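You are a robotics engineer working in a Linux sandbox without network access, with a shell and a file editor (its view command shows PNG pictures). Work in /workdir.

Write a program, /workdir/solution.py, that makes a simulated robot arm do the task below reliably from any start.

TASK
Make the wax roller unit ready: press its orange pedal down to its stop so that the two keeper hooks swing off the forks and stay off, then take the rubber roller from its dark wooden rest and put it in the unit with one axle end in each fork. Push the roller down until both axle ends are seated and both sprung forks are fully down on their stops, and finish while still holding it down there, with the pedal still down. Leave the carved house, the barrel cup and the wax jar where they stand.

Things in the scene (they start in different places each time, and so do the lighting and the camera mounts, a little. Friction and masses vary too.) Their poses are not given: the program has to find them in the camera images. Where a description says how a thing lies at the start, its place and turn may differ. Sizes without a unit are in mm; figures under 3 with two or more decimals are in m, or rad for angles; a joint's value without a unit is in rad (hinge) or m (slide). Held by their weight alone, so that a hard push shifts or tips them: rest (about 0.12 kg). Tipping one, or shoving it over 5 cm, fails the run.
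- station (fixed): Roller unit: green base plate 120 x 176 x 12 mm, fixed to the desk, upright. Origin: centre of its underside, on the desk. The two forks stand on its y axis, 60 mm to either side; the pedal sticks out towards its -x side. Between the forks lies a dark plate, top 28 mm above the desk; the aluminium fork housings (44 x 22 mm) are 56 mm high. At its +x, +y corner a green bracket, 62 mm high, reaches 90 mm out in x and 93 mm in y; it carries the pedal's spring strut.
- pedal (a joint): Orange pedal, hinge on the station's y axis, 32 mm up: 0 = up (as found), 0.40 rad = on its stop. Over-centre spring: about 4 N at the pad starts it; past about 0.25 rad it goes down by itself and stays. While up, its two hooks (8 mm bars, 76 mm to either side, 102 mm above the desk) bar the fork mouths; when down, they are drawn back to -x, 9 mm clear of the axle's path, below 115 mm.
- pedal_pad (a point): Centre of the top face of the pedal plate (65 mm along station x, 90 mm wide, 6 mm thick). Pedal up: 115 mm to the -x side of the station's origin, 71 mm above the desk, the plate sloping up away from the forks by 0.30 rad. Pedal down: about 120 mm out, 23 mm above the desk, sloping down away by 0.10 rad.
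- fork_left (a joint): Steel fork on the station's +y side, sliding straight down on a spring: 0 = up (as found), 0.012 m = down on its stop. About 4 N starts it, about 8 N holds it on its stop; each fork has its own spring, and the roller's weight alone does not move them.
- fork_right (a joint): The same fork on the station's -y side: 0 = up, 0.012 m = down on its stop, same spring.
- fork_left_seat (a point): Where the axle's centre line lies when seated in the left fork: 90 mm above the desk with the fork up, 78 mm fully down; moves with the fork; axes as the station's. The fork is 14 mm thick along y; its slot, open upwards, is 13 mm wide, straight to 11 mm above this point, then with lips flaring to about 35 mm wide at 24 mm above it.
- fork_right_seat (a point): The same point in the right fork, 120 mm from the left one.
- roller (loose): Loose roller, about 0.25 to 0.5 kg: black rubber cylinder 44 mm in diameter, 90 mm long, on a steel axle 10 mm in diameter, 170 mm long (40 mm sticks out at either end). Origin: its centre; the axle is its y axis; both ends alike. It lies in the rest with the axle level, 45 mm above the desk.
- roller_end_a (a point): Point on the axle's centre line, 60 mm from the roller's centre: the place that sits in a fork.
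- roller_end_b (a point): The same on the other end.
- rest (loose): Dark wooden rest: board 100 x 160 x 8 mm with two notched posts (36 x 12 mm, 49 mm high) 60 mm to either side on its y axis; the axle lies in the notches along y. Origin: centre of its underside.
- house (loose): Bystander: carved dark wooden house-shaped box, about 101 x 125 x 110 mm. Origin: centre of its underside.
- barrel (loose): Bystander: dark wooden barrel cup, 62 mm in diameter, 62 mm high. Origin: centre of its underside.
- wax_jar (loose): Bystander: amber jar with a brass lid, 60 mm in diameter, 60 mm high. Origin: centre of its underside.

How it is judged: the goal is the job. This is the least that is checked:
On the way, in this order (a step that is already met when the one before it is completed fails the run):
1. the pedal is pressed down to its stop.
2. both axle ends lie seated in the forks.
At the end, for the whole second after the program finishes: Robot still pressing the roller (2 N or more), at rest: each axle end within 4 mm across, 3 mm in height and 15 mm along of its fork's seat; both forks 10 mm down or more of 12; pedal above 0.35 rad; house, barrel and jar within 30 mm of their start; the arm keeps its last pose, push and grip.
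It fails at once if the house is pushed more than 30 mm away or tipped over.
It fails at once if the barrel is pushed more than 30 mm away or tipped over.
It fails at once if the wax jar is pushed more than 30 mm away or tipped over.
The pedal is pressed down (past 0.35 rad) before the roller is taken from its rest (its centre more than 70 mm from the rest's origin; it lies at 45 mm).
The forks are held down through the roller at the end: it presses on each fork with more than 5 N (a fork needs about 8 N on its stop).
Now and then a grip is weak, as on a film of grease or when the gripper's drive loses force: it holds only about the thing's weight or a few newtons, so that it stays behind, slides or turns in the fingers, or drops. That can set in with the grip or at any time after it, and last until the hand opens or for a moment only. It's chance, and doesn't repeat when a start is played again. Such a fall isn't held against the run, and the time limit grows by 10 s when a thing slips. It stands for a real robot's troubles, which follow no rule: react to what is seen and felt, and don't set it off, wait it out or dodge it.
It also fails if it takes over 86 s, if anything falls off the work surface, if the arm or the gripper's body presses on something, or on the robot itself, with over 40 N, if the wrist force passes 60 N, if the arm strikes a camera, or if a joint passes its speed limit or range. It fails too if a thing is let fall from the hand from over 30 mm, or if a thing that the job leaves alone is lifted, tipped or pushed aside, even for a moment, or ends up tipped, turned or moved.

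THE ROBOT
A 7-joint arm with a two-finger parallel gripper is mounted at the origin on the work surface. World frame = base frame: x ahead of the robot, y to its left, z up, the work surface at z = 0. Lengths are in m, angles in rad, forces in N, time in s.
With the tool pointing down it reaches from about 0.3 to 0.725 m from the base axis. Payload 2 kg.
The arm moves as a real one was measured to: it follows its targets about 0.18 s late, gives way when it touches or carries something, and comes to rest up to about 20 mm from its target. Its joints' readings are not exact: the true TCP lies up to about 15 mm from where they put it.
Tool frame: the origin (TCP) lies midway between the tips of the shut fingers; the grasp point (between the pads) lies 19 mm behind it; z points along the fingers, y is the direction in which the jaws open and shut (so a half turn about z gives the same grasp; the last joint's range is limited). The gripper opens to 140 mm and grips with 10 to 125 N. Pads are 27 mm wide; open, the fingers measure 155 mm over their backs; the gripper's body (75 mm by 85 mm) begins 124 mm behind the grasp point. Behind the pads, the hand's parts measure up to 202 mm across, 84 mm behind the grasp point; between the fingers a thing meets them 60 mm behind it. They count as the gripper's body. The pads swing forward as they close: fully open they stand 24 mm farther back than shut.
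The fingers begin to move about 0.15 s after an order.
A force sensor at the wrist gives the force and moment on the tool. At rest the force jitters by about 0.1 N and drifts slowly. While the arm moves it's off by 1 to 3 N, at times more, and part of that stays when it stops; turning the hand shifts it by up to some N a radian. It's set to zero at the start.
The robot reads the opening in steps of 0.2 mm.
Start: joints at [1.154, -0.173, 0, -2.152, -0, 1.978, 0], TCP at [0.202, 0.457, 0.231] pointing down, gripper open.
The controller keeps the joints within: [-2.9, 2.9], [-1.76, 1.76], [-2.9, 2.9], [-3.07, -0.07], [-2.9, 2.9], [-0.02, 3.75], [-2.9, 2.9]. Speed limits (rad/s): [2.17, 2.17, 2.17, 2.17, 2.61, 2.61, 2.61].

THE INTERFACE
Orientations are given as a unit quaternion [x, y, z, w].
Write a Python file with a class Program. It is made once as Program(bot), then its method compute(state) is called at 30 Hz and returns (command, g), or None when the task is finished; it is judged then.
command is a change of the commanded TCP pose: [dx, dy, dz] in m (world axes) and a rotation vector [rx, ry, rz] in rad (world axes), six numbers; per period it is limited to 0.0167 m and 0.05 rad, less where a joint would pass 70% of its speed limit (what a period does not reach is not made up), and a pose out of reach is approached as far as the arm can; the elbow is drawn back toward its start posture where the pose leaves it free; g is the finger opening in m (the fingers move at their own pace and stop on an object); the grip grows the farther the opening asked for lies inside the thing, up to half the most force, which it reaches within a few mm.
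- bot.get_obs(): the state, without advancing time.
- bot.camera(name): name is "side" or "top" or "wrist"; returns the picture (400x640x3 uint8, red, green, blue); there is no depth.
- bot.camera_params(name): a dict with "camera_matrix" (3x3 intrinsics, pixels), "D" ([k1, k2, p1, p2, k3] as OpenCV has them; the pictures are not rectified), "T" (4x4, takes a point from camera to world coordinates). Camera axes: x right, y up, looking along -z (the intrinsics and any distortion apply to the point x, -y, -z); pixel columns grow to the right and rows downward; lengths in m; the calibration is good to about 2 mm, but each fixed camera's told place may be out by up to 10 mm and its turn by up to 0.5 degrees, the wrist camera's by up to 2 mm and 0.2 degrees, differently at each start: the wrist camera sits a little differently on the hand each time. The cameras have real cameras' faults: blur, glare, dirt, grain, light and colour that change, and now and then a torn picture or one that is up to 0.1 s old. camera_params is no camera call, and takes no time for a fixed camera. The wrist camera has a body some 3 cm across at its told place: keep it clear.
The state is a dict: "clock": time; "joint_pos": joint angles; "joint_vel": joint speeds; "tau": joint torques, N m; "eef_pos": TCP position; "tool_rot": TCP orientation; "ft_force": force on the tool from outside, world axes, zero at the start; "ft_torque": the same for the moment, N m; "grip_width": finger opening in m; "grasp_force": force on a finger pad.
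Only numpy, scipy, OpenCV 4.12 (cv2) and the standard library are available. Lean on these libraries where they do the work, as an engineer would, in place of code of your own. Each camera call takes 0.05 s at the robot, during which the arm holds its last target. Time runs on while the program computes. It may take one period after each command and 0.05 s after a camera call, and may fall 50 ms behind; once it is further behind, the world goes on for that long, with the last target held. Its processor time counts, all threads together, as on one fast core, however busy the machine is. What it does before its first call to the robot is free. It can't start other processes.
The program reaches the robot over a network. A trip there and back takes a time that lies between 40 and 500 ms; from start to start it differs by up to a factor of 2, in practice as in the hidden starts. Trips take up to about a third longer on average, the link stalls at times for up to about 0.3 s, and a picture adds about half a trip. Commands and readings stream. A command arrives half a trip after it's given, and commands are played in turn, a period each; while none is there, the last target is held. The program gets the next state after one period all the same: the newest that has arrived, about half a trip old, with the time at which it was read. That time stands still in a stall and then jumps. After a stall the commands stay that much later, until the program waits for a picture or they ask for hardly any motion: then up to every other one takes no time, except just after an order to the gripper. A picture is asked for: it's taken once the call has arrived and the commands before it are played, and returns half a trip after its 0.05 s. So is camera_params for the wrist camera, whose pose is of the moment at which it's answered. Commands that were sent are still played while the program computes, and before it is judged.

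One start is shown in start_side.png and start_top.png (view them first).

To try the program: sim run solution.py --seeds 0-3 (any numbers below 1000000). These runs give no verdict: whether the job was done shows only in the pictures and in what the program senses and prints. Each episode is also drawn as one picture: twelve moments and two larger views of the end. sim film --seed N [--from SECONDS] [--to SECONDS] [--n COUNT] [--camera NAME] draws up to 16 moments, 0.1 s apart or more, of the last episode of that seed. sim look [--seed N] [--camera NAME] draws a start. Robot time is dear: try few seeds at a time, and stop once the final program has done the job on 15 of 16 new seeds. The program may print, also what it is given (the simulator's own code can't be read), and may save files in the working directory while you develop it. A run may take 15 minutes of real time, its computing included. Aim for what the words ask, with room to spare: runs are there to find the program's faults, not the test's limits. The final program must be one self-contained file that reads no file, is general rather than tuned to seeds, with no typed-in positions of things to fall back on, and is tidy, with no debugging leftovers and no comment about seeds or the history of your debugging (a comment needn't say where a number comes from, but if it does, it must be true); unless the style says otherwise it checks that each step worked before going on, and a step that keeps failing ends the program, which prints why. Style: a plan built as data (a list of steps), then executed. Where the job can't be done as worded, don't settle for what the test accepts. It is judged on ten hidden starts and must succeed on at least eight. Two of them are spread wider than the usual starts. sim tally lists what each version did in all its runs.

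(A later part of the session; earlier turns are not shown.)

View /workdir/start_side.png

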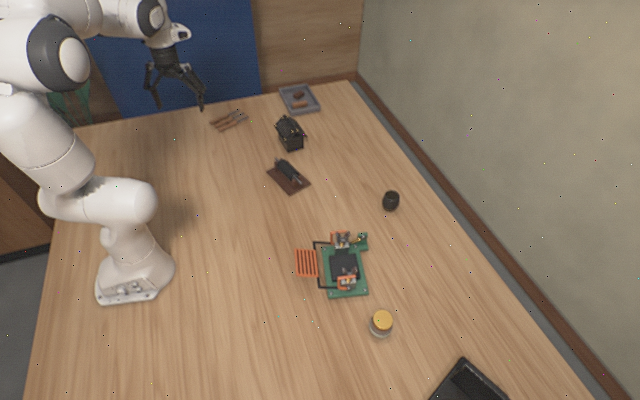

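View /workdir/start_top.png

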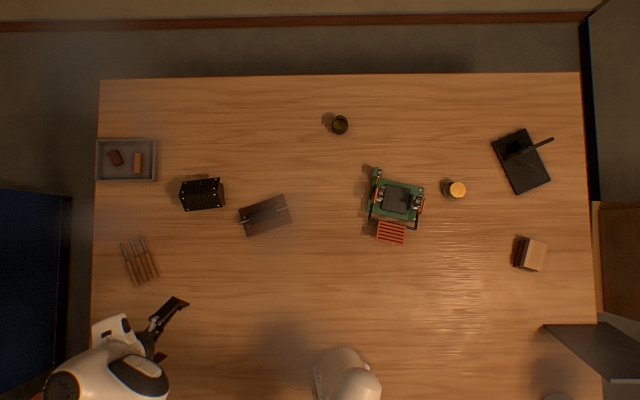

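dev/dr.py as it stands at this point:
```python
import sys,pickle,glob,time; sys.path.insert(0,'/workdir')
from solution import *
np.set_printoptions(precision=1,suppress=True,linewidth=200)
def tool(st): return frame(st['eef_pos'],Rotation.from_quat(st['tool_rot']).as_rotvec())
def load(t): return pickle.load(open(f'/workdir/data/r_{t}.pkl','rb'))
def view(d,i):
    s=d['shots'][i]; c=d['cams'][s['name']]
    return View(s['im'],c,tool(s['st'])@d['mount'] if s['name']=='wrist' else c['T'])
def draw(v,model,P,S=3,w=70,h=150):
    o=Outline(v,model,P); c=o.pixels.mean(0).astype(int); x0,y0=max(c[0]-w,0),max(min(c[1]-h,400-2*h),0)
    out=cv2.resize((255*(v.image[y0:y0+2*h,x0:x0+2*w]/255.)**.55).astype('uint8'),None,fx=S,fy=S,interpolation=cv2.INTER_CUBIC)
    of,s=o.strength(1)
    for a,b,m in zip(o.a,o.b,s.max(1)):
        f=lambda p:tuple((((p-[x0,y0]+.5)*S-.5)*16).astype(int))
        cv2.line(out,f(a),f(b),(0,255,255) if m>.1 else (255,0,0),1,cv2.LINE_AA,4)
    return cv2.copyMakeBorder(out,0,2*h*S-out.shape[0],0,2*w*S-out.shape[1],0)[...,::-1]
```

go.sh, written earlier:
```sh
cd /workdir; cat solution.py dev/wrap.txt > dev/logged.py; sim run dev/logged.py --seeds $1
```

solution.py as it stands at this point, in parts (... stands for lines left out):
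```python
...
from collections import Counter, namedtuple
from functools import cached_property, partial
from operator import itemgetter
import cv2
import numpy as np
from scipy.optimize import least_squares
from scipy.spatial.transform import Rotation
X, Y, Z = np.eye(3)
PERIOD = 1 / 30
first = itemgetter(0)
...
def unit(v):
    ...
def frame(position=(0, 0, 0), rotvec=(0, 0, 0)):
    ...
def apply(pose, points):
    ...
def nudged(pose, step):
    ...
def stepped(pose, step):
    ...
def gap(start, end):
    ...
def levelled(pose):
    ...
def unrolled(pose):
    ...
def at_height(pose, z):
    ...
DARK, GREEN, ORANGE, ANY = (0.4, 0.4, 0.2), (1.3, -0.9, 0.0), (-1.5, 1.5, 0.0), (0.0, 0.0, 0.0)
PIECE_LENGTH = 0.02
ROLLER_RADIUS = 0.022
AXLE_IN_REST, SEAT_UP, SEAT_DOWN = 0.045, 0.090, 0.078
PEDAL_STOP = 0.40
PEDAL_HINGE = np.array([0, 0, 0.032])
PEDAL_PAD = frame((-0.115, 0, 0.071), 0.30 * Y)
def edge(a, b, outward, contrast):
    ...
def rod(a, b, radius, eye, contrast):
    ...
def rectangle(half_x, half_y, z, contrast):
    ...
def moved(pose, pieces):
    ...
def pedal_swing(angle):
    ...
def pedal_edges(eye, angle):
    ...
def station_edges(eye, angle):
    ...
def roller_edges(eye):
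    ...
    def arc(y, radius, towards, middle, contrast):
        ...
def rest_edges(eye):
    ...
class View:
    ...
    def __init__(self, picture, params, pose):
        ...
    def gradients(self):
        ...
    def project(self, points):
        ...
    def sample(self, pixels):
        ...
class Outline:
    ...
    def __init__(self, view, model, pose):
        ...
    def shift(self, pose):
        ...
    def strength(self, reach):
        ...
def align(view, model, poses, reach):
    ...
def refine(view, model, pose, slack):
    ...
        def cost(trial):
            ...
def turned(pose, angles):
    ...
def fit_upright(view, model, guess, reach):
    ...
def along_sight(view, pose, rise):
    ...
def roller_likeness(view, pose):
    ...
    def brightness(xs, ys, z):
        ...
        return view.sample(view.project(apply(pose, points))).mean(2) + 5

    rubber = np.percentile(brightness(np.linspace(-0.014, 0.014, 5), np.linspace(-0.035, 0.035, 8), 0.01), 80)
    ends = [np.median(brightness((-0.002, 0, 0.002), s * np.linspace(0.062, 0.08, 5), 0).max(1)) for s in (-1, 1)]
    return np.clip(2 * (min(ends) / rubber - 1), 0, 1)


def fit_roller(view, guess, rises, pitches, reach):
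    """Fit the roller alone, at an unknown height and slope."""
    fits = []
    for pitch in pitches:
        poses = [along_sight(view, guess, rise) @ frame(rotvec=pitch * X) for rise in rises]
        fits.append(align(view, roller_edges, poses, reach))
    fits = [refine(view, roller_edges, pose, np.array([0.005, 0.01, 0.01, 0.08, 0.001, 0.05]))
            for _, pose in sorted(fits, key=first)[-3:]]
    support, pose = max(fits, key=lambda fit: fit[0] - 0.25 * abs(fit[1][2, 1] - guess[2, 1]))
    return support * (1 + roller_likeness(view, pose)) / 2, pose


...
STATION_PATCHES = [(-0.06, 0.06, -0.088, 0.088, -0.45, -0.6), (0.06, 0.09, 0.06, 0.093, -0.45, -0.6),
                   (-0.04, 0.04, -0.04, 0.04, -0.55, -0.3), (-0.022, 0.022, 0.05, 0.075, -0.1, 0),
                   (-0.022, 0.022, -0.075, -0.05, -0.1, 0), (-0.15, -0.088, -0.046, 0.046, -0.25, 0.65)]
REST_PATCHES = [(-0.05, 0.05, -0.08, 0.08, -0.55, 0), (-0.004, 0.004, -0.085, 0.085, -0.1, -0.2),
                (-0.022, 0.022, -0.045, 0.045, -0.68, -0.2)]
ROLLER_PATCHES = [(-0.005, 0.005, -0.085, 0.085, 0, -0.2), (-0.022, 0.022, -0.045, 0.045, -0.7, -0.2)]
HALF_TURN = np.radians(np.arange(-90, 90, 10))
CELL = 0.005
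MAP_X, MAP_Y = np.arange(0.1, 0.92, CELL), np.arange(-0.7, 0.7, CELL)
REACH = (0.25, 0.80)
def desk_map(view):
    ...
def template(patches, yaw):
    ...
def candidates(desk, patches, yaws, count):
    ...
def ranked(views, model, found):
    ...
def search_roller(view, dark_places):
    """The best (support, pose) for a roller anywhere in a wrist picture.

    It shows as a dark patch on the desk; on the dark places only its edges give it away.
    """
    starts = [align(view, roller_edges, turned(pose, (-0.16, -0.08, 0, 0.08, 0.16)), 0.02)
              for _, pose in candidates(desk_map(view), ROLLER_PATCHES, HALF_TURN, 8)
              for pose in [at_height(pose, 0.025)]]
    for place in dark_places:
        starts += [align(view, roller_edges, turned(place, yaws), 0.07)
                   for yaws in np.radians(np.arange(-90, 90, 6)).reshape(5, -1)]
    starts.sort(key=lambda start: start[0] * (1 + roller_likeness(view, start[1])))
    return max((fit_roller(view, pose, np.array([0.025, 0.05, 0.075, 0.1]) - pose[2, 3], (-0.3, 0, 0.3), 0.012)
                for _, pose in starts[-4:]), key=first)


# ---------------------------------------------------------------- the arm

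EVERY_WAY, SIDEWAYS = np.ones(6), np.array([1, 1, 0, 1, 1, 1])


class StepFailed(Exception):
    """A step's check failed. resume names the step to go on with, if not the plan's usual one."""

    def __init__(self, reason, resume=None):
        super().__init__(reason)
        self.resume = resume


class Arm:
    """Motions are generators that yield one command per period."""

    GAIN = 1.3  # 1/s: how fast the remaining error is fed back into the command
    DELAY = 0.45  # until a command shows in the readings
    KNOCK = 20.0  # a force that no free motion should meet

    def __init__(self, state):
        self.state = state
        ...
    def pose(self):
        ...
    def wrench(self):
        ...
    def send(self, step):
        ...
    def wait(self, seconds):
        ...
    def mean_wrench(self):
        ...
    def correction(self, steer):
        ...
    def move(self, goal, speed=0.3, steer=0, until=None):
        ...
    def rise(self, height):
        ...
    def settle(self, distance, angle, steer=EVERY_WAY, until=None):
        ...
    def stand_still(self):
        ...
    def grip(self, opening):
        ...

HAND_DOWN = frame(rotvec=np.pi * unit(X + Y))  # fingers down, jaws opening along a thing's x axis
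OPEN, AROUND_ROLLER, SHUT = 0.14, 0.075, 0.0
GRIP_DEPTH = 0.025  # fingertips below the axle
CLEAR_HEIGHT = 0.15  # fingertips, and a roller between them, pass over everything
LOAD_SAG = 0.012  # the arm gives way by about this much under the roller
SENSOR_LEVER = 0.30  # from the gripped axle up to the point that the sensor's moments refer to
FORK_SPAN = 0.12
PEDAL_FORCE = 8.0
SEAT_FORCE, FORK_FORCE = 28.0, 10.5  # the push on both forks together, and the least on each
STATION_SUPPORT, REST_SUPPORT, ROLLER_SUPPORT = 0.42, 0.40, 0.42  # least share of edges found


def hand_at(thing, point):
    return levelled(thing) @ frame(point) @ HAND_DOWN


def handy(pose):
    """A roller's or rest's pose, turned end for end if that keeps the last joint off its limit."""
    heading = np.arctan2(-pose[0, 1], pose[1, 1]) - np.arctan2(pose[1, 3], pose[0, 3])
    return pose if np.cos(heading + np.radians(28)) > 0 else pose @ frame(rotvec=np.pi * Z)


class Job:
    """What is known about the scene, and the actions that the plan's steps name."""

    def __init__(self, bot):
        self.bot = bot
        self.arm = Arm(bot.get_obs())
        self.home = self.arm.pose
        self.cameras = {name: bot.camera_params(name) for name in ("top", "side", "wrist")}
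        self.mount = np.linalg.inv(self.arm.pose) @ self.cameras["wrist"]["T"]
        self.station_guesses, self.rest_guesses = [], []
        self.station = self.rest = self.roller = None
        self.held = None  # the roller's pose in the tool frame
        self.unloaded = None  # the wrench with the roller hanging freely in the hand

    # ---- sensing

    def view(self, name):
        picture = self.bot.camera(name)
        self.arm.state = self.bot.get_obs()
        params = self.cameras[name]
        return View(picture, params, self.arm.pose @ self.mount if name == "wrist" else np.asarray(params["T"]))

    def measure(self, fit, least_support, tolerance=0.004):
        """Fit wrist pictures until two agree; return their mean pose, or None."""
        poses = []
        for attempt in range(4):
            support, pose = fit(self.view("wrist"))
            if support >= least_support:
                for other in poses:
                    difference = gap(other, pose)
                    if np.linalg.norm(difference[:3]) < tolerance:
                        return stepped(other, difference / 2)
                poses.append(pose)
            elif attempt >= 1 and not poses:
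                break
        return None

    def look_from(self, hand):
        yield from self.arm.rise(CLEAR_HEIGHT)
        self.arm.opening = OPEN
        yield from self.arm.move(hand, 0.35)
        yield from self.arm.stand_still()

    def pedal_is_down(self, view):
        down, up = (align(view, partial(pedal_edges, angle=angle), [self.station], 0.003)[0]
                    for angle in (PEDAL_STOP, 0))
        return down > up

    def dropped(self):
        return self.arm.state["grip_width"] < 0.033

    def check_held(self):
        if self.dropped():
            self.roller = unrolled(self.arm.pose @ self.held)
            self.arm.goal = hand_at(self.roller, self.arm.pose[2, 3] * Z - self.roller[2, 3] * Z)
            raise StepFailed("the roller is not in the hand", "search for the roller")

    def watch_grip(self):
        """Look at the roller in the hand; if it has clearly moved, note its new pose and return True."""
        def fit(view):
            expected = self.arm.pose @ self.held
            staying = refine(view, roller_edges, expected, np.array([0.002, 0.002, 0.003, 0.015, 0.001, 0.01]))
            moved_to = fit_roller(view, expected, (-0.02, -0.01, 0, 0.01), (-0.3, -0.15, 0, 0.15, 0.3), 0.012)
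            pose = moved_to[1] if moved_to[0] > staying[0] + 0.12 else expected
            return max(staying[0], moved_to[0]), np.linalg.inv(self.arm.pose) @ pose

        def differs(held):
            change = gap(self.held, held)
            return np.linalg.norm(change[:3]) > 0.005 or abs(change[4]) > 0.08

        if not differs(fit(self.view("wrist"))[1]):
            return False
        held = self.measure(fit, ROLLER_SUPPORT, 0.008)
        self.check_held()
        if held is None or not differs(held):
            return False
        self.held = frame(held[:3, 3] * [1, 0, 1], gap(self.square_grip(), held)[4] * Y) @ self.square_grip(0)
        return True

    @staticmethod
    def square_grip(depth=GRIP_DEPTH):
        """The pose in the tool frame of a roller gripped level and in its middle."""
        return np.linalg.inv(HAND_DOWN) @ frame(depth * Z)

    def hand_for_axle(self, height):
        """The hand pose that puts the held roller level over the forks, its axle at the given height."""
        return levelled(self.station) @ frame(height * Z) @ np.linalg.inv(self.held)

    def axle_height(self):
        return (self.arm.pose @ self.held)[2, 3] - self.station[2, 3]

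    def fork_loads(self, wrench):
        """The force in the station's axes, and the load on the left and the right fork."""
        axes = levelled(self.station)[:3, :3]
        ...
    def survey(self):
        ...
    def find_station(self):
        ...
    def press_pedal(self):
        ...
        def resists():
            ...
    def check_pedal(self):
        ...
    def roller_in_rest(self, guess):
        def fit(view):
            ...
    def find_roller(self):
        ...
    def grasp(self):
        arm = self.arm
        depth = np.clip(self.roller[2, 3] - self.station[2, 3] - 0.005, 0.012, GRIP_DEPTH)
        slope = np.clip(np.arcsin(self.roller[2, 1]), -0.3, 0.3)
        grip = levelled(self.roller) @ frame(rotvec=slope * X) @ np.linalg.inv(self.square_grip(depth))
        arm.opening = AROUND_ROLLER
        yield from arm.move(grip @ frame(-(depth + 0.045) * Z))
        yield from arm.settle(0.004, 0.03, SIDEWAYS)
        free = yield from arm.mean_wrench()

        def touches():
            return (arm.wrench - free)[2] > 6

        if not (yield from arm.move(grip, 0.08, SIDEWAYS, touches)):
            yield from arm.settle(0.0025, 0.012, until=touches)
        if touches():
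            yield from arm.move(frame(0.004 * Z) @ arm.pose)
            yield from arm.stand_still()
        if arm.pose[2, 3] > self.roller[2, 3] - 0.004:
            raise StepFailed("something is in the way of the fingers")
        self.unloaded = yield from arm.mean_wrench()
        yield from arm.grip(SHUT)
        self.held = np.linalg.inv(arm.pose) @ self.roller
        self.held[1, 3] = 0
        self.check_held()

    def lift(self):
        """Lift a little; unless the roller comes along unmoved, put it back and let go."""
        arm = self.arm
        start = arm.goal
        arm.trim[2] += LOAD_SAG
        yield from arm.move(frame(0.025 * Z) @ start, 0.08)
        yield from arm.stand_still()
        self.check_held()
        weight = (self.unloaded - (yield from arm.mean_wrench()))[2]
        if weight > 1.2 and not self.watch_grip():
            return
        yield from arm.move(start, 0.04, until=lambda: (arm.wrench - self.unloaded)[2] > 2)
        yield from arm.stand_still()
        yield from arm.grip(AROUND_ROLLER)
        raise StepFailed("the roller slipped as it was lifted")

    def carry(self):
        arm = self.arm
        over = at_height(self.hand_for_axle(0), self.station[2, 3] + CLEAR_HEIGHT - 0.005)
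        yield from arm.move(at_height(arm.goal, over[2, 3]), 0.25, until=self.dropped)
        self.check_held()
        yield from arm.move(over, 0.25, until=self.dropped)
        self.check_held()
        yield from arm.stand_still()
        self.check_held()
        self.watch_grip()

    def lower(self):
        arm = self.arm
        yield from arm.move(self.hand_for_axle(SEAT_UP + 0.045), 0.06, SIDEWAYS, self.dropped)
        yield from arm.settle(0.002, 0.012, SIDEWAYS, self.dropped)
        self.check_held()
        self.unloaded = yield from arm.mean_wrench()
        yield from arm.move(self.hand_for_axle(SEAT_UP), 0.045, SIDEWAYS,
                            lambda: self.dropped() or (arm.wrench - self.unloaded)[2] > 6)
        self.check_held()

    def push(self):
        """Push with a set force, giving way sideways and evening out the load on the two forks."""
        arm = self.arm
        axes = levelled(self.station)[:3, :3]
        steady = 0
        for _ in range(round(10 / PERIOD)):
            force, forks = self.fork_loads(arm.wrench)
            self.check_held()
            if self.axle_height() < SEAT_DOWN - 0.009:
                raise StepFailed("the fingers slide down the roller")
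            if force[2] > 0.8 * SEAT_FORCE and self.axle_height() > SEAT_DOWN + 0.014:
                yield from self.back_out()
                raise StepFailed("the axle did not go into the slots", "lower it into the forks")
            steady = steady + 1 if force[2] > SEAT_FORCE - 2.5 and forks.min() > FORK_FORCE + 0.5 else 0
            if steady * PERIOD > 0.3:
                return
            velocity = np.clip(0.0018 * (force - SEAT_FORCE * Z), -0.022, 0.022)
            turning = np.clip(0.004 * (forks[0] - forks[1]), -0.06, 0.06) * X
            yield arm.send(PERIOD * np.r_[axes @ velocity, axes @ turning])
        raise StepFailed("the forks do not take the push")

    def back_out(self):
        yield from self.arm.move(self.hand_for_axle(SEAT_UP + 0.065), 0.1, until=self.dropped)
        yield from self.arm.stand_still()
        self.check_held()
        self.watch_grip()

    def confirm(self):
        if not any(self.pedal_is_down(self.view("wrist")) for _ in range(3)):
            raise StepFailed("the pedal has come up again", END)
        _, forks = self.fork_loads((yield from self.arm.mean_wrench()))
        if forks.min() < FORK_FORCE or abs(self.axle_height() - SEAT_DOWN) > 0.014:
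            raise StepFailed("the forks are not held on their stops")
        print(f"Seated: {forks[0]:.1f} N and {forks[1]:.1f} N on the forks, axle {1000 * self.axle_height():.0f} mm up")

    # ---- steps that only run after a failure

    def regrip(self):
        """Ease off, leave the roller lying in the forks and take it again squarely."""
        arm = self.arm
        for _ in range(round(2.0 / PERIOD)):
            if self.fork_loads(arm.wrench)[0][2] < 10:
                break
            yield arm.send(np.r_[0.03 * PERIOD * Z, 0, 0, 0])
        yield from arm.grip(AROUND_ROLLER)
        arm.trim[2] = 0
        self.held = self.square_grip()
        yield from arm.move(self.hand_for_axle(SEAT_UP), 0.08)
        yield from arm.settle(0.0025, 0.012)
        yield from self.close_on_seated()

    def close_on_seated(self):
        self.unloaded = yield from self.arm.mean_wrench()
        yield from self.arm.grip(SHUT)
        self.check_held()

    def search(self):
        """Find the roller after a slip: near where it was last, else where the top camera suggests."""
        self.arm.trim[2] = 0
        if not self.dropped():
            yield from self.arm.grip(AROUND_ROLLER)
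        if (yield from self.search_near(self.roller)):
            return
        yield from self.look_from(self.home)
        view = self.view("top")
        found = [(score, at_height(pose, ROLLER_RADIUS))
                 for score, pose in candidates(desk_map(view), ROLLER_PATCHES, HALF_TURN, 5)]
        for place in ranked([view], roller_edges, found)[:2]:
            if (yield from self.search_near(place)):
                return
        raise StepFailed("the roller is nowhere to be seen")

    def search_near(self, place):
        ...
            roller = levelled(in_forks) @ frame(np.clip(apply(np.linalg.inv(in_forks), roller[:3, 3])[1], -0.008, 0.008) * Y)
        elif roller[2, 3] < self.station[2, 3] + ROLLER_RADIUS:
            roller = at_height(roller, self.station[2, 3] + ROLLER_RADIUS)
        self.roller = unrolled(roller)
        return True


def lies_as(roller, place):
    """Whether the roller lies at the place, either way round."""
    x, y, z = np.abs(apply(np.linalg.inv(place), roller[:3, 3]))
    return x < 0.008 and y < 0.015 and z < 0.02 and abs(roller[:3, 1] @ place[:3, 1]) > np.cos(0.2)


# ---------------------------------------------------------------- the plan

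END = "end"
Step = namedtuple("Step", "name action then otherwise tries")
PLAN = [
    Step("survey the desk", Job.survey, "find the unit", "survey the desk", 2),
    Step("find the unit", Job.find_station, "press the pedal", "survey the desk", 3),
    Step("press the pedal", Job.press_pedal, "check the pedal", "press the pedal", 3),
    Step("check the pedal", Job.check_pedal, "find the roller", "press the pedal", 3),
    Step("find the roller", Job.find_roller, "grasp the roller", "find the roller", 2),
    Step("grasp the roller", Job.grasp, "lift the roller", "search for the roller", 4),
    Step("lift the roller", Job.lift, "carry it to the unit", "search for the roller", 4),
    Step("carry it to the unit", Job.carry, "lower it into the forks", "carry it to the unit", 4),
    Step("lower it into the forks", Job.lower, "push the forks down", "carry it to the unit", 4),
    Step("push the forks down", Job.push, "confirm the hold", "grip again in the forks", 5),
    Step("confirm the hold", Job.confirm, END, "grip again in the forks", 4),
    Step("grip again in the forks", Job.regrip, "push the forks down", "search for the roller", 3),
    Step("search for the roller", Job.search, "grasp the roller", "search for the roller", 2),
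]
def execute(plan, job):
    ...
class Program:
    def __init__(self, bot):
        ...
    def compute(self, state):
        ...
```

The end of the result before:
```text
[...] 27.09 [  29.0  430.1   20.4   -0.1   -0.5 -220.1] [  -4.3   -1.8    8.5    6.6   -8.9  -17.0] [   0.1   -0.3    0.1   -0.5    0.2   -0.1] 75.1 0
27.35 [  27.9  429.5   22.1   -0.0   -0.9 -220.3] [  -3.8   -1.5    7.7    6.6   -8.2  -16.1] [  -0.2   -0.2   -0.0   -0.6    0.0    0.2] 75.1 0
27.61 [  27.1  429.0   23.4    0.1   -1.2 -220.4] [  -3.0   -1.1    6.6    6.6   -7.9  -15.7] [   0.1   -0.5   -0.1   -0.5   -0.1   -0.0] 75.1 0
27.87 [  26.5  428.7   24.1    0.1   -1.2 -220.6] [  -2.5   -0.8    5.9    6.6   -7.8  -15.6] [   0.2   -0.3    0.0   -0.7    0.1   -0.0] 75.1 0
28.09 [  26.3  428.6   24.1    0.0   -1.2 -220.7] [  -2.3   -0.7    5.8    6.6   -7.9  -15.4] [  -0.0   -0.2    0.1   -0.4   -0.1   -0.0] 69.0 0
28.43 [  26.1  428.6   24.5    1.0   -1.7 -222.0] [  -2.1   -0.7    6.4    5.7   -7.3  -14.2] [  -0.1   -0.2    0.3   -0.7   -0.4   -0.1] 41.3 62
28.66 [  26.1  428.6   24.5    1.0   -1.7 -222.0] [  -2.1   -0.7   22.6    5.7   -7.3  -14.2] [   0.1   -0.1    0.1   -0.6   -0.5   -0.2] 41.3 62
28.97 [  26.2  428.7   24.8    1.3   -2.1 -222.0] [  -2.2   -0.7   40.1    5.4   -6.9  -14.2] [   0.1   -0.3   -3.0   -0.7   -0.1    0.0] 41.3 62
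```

```bash
cd /workdir/dev; cat > t7.py <<'E'
from dr import *
M=partial(station_edges,angle=.4)
for t in (427281,454781,449734,442217,442256,434138,445162,455266):
    d=load(t); S=levelled(d['shots'][-1]['station']); Si=np.linalg.inv(S); print(t)
    for i,s in enumerate(d['shots']):
        if s['name']!='wrist' or s['st']['grip_width']>.05: continue
        T=tool(s['st']); p=apply(Si,T[:3,3])
        v=view(d,i); N=T@Job.square_grip()
        a=refine(v, roller_edges, N, np.array([0.002, 0.003, 0.004, 0.015, 0.001, 0.005])); h=gap(np.eye(4),np.linalg.inv(N)@a[1])*1e3
        if np.hypot(*p[:2])>.03: print('   lift',round(a[0],2),h[:3]); continue
        su,P=refine(v,M,align(v,M,[S],.008)[1],np.array([.005,.005,.003,.004,.004,.01]))
        print('  tcp',p*1e3,'st',round(su,2),gap(np.eye(4),Si@P)*1e3,'hand',round(a[0],2),h[:3],'rel',apply(np.linalg.inv(P),a[1][:3,3])*1e3,(s['st']['ft_force']@S[:3,:3]))
E
python3 t7.py
```

```text
427281
   lift 0.69 [ 0.3  2.7 -5.4]
   lift 0.84 [ 1.1  2.3 -4.9]
  tcp [  1.   -1.6 110.5] st 0.53 [-0.3  1.  -0.9 -0.9 -1.3  2.6] hand 0.7 [ 1.4  1.6 -4.6] rel [  2.8  -0.9 131.7] [ 1.6  1.5 -4.8]
  tcp [-2.5  0.7 55.6] st 0.62 [-1.4  1.6 -2.1  0.5 -1.4  3.5] hand 0.54 [ 1.5  1.5 -3.6] rel [ 0.3  0.6 79.2] [-3.5  0.2 19.6]
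454781
   lift 0.67 [-0.3 -0.  -1.4]
   lift 0.73 [-0.5 -0.3 -1.1]
  tcp [  1.7   0.2 109.9] st 0.58 [-1.2  0.  -0.5 -0.7 -0.6  3.6] hand 0.62 [-0.5 -1.2 -0.3] rel [  2.4  -1.2 135.1] [-0.3  0.4 -4.8]
  tcp [-1.8 -0.8 52.1] st 0.53 [-1.6  1.1 -0.7 -0.3 -1.7  3.4] hand 0.46 [-0.5  0.9 -3.8] rel [-0.7 -1.  74. ] [-6.9 -0.5 19.6]
449734
   lift 0.52 [ 0.3  2.9 -1.2]
  tcp [ -6.8   3.7 144. ] st 0.57 [-0.4 -0.4 -1.3  0.1 -0.8 -3. ] hand 0.58 [-0.   2.5 -1.1] rel [ -5.8   6.3 169.2] [-0.6  0.1 -3.3]
  tcp [-0.3 -0.2 52.2] st 0.53 [-1.5  2.1 -2.2  2.2 -1.6  7.3] hand 0.57 [ 0.9  2.5 -0.5] rel [ 1.5  0.4 79. ] [-5.8  0.5 24.2]
442217
   lift 0.63 [-0.6  1.6 -0.5]
  tcp [ -1.    2.2 145.9] st 0.73 [ 0.4 -0.4 -0.1 -3.1 -0.2 -4.5] hand 0.68 [-0.4  1.5 -0.1] rel [ -2.    3.7 170.9] [-0.2 -0.2 -3.2]
  tcp [-0.8 -0.3 53.9] st 0.59 [-0.6  1.8 -0.9 -1.7 -2.1  3.5] hand 0.52 [-0.3  1.6 -0.4] rel [-1.1 -0.2 79.3] [-4.3 -0.  24.3]
442256
   lift 0.71 [-1.1  3.2 -0.9]
  tcp [ -1.   -2.  143.7] st 0.56 [ 0.1 -1.8  0.1 -0.8  0.3  1.8] hand 0.6 [-1.1 -0.8  4. ] rel [ -1.7  -1.3 172.6] [ 0.   1.  -4.9]
  tcp [  8.1   2.7 125.3] st 0.59 [-0.2 -0.  -0.4 -1.   0.4  2.2] hand 0.65 [-1.2  2.1  0.2] rel [  6.6   4.4 150.9] [-0.1  1.  -4.8]
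  tcp [ 0.5 -0.3 52.7] st 0.53 [-1.2  2.5 -1.2 -2.9 -0.7  4.2] hand 0.44 [-0.9 -0.1  3.3] rel [-0.4 -3.6 82. ] [-3.7  1.1 21.8]
434138
   lift 0.47 [-0.9  1.  -3.8]
  tcp [-10.4   1.2 152.1] st 0.61 [ 0.2 -1.3 -0.5 -0.1  0.3 -1.8] hand 0.68 [-0.8  0.4 -3. ] rel [-11.1   2.8 174.7] [ 0.1  0.1 -3.1]
  tcp [ 1.   0.5 55.8] st 0.61 [ 0.4  1.4 -0.   1.5 -2.   1.7] hand 0.69 [-0.4 -0.6 -1.9] rel [-0.6 -1.3 78.9] [-4.6  1.4 24.9]
445162
   lift 0.61 [-1.9  2.3 -1.1]
  tcp [ -1.6   0.5 144.4] st 0.54 [ 0.3 -0.3  0.2 -0.1  0.   1.1] hand 0.58 [-1.5  1.1 -1.7] rel [ -3.7   1.4 167.4] [-0.1  0.2 -4.2]
  tcp [  4.6   1.6 126.4] st 0.65 [ 0.   0.7  0.5 -0.4  0.3 -2.3] hand 0.64 [-1.4  1.2 -2. ] rel [  2.7   1.9 148.8] [-0.3  0.1 -4.8]
  tcp [-0.4  1.  54. ] st 0.51 [-1.9  1.8 -0.9 -1.1 -2.4  3.4] hand 0.68 [-1.   1.3 -1.9] rel [-0.5 -0.6 77.9] [-4.  -0.7 22. ]
455266
   lift 0.77 [ 0.3  3.8 -1.4]
  tcp [  2.8  -4.5 143.8] st 0.56 [ 1.2 -1.6  1.  -0.2  0.  -4.5] hand 0.52 [-0.2 -0.8  4.4] rel [  1.2  -4.4 172.2] [ 0.4 -0.1 -4.2]
  tcp [  3.8   2.5 125.7] st 0.65 [ 0.2 -1.2  0.9 -0.1  0.4 -6.9] hand 0.66 [ 0.2  3.2 -0.6] rel [  3.4   6.5 149.2] [ 0.6  0.  -4.5]
  tcp [-2.4  1.4 53.9] st 0.52 [-2.  -0.4  0.   0.2 -0.6 -6.3] hand 0.66 [0.  1.4 0.9] rel [-1.   2.1 79.8] [-2.4 -1.8 21.9]
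```

```bash
cd /workdir; python3 - <<'E'
s=open('solution.py').read()
def sub(a,b,new):
    global s
    i=s.index(a); j=s.index(b,i) if b else len(s); s=s[:i]+new+s[j:]
def rep(a,b):
    global s
    assert a in s,a; s=s.replace(a,b)
rep('''def fit_roller(view, guess, rises, pitches, reach):
    """Fit the roller alone, at an unknown height and slope."""''','''def fit_roller(view, guess, rises, pitches, reach, slope_cost=0.25):
    """Fit the roller alone, at an unknown height and slope; slopes near the guess's are preferred."""''')
rep("fit[0] - 0.25 * abs","fit[0] - slope_cost * abs")
rep("    GAIN = 1.3  # 1/s: how fast the remaining error is fed back into the command","    GAIN = np.array([1.4, 1.4, 1.4, 1.3, 1.3, 1.8])  # 1/s: how fast errors are fed back into the command")
rep("FORK_SPAN = 0.12\n","FORK_SPAN = 0.12\nAIM = -0.002 * X  # going down with the roller, the arm ends up about 2 mm further out than it reads\n")
rep("PEDAL_FORCE = 8.0\n","PEDAL_FORCE, FEELING_FORCE = 8.0, 7.0\n")
rep("        self.unloaded = None","        self.rim = None  # where the wrist camera last saw the held roller's far rim\n        self.unloaded = None")
sub("    def watch_grip","    def axle_height",'''    def watch_grip(self):
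        """Look at the roller in the hand and update its pose there; True if it has slid since the last look."""
        def fit(view):
            support, pose = fit_roller(view, self.arm.pose @ self.held, (-0.02, -0.01, 0, 0.01),
                                       (-0.3, -0.15, 0, 0.15, 0.3), 0.012, slope_cost=0.6)
            return support, np.linalg.inv(self.arm.pose) @ pose

        for _ in range(2):
            view = self.view("wrist")
            self.check_held()
            rim = far_rim(view, self.arm.pose @ square_grip())
            slid = self.rim is not None and abs(rim - self.rim) > 5
            support, seen = refine(view, roller_edges, self.arm.pose @ self.held,
                                   np.array([0.002, 0.003, 0.004, 0.015, 0.001, 0.005]))
            if not slid and support > ROLLER_SUPPORT:
                self.held[1, 3] = np.clip(apply(np.linalg.inv(self.arm.pose), seen[:3, 3])[1], -0.003, 0.003)
                break
        else:
            held = self.measure(fit, support + 0.1 * (not slid), 0.008)
            if held is not None:
                self.held = between_jaws(held)
        self.rim = rim
        return slid

    def hand_for_axle(self, height):
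        """The hand pose that puts the held roller level over the forks, its axle at the given height."""
        return levelled(self.station) @ frame(AIM + height * Z) @ np.linalg.inv(self.held)

''')
s=s.replace("self.square_grip(","square_grip(")
rep("def handy(",'''def square_grip(depth=GRIP_DEPTH):
    """The pose in the tool frame of a roller gripped level and in its middle."""
    return np.linalg.inv(HAND_DOWN) @ frame(depth * Z)


def between_jaws(held):
    """A pose in the tool frame, centred and straightened as the closing jaws do."""
    return frame(held[:3, 3] * [1, 0, 1], gap(square_grip(), held)[4] * Y) @ square_grip(0)


def handy(''')
sub("def lies_as","# -----","")
rep("class Job:",'''def lies_as(roller, place):
    """Whether the roller lies at the place, either way round."""
    x, y, z = np.abs(apply(np.linalg.inv(place), roller[:3, 3]))
    return x < 0.008 and y < 0.015 and z < 0.02 and abs(roller[:3, 1] @ place[:3, 1]) > np.cos(0.2)


class Job:''')
rep("def fit_roller(",'''def far_rim(view, pose):
    """The picture row at which the rubber gives way to the axle at the roller's +y end."""
    points = np.stack(np.meshgrid((-0.002, 0, 0.002), np.arange(0.015, 0.065, 0.0005), [ROLLER_RADIUS]), -1)[:, :, 0]
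    pixels = view.project(apply(pose, points))
    brightness = np.log(view.sample(pixels).mean((1, 2)) + 20)
    return pixels[4 + np.argmax(brightness[8:] - brightness[:-8]), 1, 1]


def fit_roller(''')
rep("arm.settle(0.004, 0.03, SIDEWAYS)\n        free","arm.settle(0.007, 0.04, SIDEWAYS)\n        free")
rep("arm.move(grip, 0.08, SIDEWAYS, touches)","arm.move(grip, 0.055, SIDEWAYS, touches)")
rep("arm.settle(0.0025, 0.012, until=touches)","arm.settle(0.004, 0.02, until=touches)")
rep('''        self.held = np.linalg.inv(arm.pose) @ self.roller
        self.held[1, 3] = 0
        self.check_held()
''','''        self.held, self.rim = between_jaws(np.linalg.inv(arm.pose) @ self.roller), None
        self.watch_grip()
''')
rep("        self.check_held()\n        self.watch_grip()\n\n    def lower","        self.watch_grip()\n\n    def lower")
sub("    def lower","    def search(",'''    def lower(self):
        """One unbroken descent: the joints follow small corrections only while they move."""
        arm = self.arm
        self.unloaded = yield from arm.mean_wrench()
        yield from arm.move(self.hand_for_axle(SEAT_UP), 0.033, SIDEWAYS,
                            lambda: self.dropped() or (arm.wrench - self.unloaded)[2] > 4)
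        self.check_held()

    def comply(self, push, give):
        """One period of pushing down with a set force, giving way sideways and evening out the forks' loads."""
        self.check_held()
        if self.axle_height() < SEAT_DOWN - 0.009:
            raise StepFailed("the fingers slide down the roller", "grip again in the forks")
        force, forks = self.fork_loads(self.arm.wrench)
        velocity = np.clip(give * (force - push * Z), -0.022, 0.022)
        turning = np.clip(0.004 * (forks[0] - forks[1]), -0.06, 0.06) * (push > FEELING_FORCE) * X
        axes = levelled(self.station)[:3, :3]
        return self.arm.send(PERIOD * np.r_[axes @ velocity, axes @ turning])

    def enter_slots(self):
        """An axle that has landed on the lips slides in under a light push, but sticks under a hard one."""
        for _ in range(round(4.0 / PERIOD)):
            if self.axle_height() < SEAT_UP + 0.006:
                return
            yield self.comply(FEELING_FORCE, np.array([0.005, 0.002, 0.003]))
        raise StepFailed("the axle does not go into the slots")

    def push(self):
        steady = 0
        for _ in range(round(9.0 / PERIOD)):
            force, forks = self.fork_loads(self.arm.wrench)
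            steady = steady + 1 if force[2] > SEAT_FORCE - 2.5 and forks.min() > FORK_FORCE + 0.5 else 0
            if steady * PERIOD > 0.3:
                return
            yield self.comply(SEAT_FORCE, 0.0018)
        raise StepFailed("the forks do not take the push")

    def confirm(self):
        if not any(self.pedal_is_down(self.view("wrist")) for _ in range(3)):
            raise StepFailed("the pedal has come up again", END)
        _, forks = self.fork_loads((yield from self.arm.mean_wrench()))
        slope = (self.arm.pose @ self.held)[2, 1]
        report = (f"{forks[0]:.1f} N and {forks[1]:.1f} N on the forks, "
                  f"axle {1000 * self.axle_height():.0f} mm up, sloping by {slope:.3f} rad")
        if forks.min() < FORK_FORCE or abs(self.axle_height() - SEAT_DOWN) > 0.008 or abs(slope) > 0.055:
            raise StepFailed(report)
        print(f"Done: {report}")

    # ---- steps that only run after a failure

    def back_out(self):
        yield from self.arm.move(self.hand_for_axle(CLEAR_HEIGHT + 0.015), 0.1, until=self.dropped)
        yield from self.arm.stand_still()
        self.watch_grip()

    def regrip(self):
        """Ease off, leave the roller lying in the forks and take it again squarely."""
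        arm = self.arm
        for _ in range(round(2.0 / PERIOD)):
            if self.fork_loads(arm.wrench)[0][2] < 12:
                break
            yield arm.send(np.r_[0.03 * PERIOD * Z, 0, 0, 0])
        yield from arm.grip(AROUND_ROLLER)
        arm.trim[2] = 0
        self.held, self.rim = square_grip(), None
        yield from arm.move(self.hand_for_axle(SEAT_UP), 0.08)
        yield from arm.settle(0.003, 0.015)
        self.unloaded = yield from arm.mean_wrench()
        yield from arm.grip(SHUT)
        self.check_held()

''')
rep('''Job.lower, "push the forks down", "carry it to the unit", 4),
''','''Job.lower, "ease it into the slots", "back out", 4),
    Step("ease it into the slots", Job.enter_slots, "push the forks down", "back out", 4),
''')
rep('''    Step("grip again in''','''    Step("back out", Job.back_out, "lower it into the forks", "back out", 3),
    Step("grip again in''')
rep("arm.move(hand, 0.35)","arm.move(hand, 0.4)")
open('solution.py','w').write(s)
E
cat >> dev/wrap.txt <<'E'
_fr=far_rim
def far_rim(*a):
    r=_fr(*a); print('       rim',round(r,1)); return r
E
cat > dev/t8.py <<'E'
from dr import *
for f in sorted(glob.glob('/workdir/data/r_*')):
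    d=pickle.load(open(f,'rb'))
    print(f[-10:],np.array([far_rim(view(d,i),tool(s['st'])@square_grip()) for i,s in enumerate(d['shots']) if s['name']=='wrist' and .03<s['st']['grip_width']<.05]))
E
cd dev; python3 t8.py;  bash go.sh 9,39,32,37,41,54 | grep -v ' up 0'
```

```text
427281.pkl [337.9 337.9 337.9 337.9]
434138.pkl [336.4 336.4 337.2]
442217.pkl [341.  341.  341.8]
442256.pkl [344.  343.3 343.3 343.3]
445162.pkl [341.8 339.5 339.5 339.5]
449734.pkl [342.5 342.5 342.5]
454781.pkl [337.9 337.9 337.2 355.2]
455266.pkl [343.3 343.3 343.3 343.3]
seed 9: ran (37.46 s, 2.02 s of it while the program computed)
  peaks (forces smoothed over 0.04 s; joint_speed as a share of its limit): {'wrist_N': 23.31, 'joint_speed': 0.5}
  printed:
    tag 442256
      0.1 s: survey the desk
      1.5 s: find the unit
      6.7 s: press the pedal
     11.7 s: check the pedal
     14.2 s: find the roller
     18.3 s: grasp the roller
           rim 344.0
     23.2 s: lift the roller
           rim 344.0
     24.8 s: carry it to the unit
           rim 343.3
     28.3 s: lower it into the forks
     32.2 s: ease it into the slots
     32.2 s: push the forks down
     35.5 s: confirm the hold
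    Done: 13.9 N and 12.8 N on the forks, axle 77 mm up, sloping by 0.021 rad
seed 39: ran (43.63 s, 2.01 s of it while the program computed)
  peaks (forces smoothed over 0.04 s; joint_speed as a share of its limit): {'wrist_N': 25.9, 'joint_speed': 0.44}
  printed:
    tag 445162
      0.1 s: survey the desk
      1.7 s: find the unit
      7.3 s: press the pedal
     12.7 s: check the pedal
     15.9 s: find the roller
     20.5 s: grasp the roller
           rim 341.0
     25.5 s: lift the roller
           rim 341.0
     27.5 s: carry it to the unit
           rim 341.0
     32.7 s: lower it into the forks
     36.2 s: ease it into the slots
     38.5 s: push the forks down
     41.3 s: confirm the hold
    Done: 15.5 N and 13.1 N on the forks, axle 77 mm up, sloping by 0.015 rad
seed 32: ran (41.47 s, 1.98 s of it while the program computed)
  peaks (forces smoothed over 0.04 s; joint_speed as a share of its limit): {'wrist_N': 22.85, 'joint_speed': 0.44}
  printed:
    tag 455266
      0.1 s: survey the desk
      1.5 s: find the unit
      6.2 s: press the pedal
     11.7 s: check the pedal
     14.4 s: find the roller
     19.3 s: grasp the roller
           rim 344.0
     24.6 s: lift the roller
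           rim 344.0
     26.2 s: carry it to the unit
           rim 344.0
     32.5 s: lower it into the forks
     35.9 s: ease it into the slots
     36.6 s: push the forks down
     39.5 s: confirm the hold
    Done: 13.1 N and 13.7 N on the forks, axle 79 mm up, sloping by 0.035 rad
seed 37: ran (52.03 s, 2.13 s of it while the program computed)
  peaks (forces smoothed over 0.04 s; joint_speed as a share of its limit): {'wrist_N': 23.1, 'joint_speed': 0.53}
  printed:
    tag 441117
      0.1 s: survey the desk
      1.5 s: find the unit
      6.9 s: press the pedal
     11.8 s: check the pedal
     14.2 s: find the roller
     19.0 s: grasp the roller
           rim 341.0
           rim 341.0
     24.3 s: lift the roller
           rim 341.0
     25.9 s: carry it to the unit
           rim 341.0
     31.2 s: lower it into the forks
     35.0 s: ease it into the slots
    Failed to ease it into the slots: the axle does not go into the slots
     39.0 s: back out
           rim 341.0
     41.0 s: lower it into the forks
     43.9 s: ease it into the slots
     47.1 s: push the forks down
     49.9 s: confirm the hold
    Done: 13.5 N and 13.5 N on the forks, axle 83 mm up, sloping by 0.011 rad
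seed 41: ran (40.93 s, 1.85 s of it while the program computed)
  peaks (forces smoothed over 0.04 s; joint_speed as a share of its limit): {'wrist_N': 23.92, 'joint_speed': 0.51}
  printed:
    tag 426243
      0.1 s: survey the desk
      1.7 s: find the unit
      8.0 s: press the pedal
     13.3 s: check the pedal
     16.2 s: find the roller
     19.4 s: grasp the roller
           rim 347.0
     24.4 s: lift the roller
           rim 344.0
     26.1 s: carry it to the unit
           rim 344.0
     31.3 s: lower it into the forks
     35.1 s: ease it into the slots
     35.2 s: push the forks down
     38.6 s: confirm the hold
    Done: 13.2 N and 14.8 N on the forks, axle 75 mm up, sloping by -0.010 rad
seed 54: ran (50.28 s, 2.1 s of it while the program computed)
  peaks (forces smoothed over 0.04 s; joint_speed as a share of its limit): {'wrist_N': 26.47, 'joint_speed': 0.46}
  printed:
    tag 467922
      0.1 s: survey the desk
      1.5 s: find the unit
      6.6 s: press the pedal
     11.2 s: check the pedal
     14.1 s: find the roller
     18.9 s: grasp the roller
           rim 342.5
     23.8 s: lift the roller
           rim 342.5
     25.5 s: carry it to the unit
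           rim 343.3
     31.4 s: lower it into the forks
     35.2 s: ease it into the slots
     36.2 s: push the forks down
     39.5 s: confirm the hold
    Failed to confirm the hold: 12.4 N and 14.7 N on the forks, axle 69 mm up, sloping by 0.007 rad
     40.0 s: grip again in the forks
     44.9 s: push the forks down
     48.3 s: confirm the hold
    Done: 12.9 N and 13.4 N on the forks, axle 76 mm up, sloping by 0.008 rad
seed 9 drawn, picture: /workdir/pics/film_20_9.png
seed 32 drawn, picture: /workdir/pics/film_20_32.png
seed 37 drawn, picture: /workdir/pics/film_20_37.png
seed 39 drawn, picture: /workdir/pics/film_20_39.png
seed 41 drawn, picture: /workdir/pics/film_20_41.png
seed 54 drawn, picture: /workdir/pics/film_20_54.png
6 run
```

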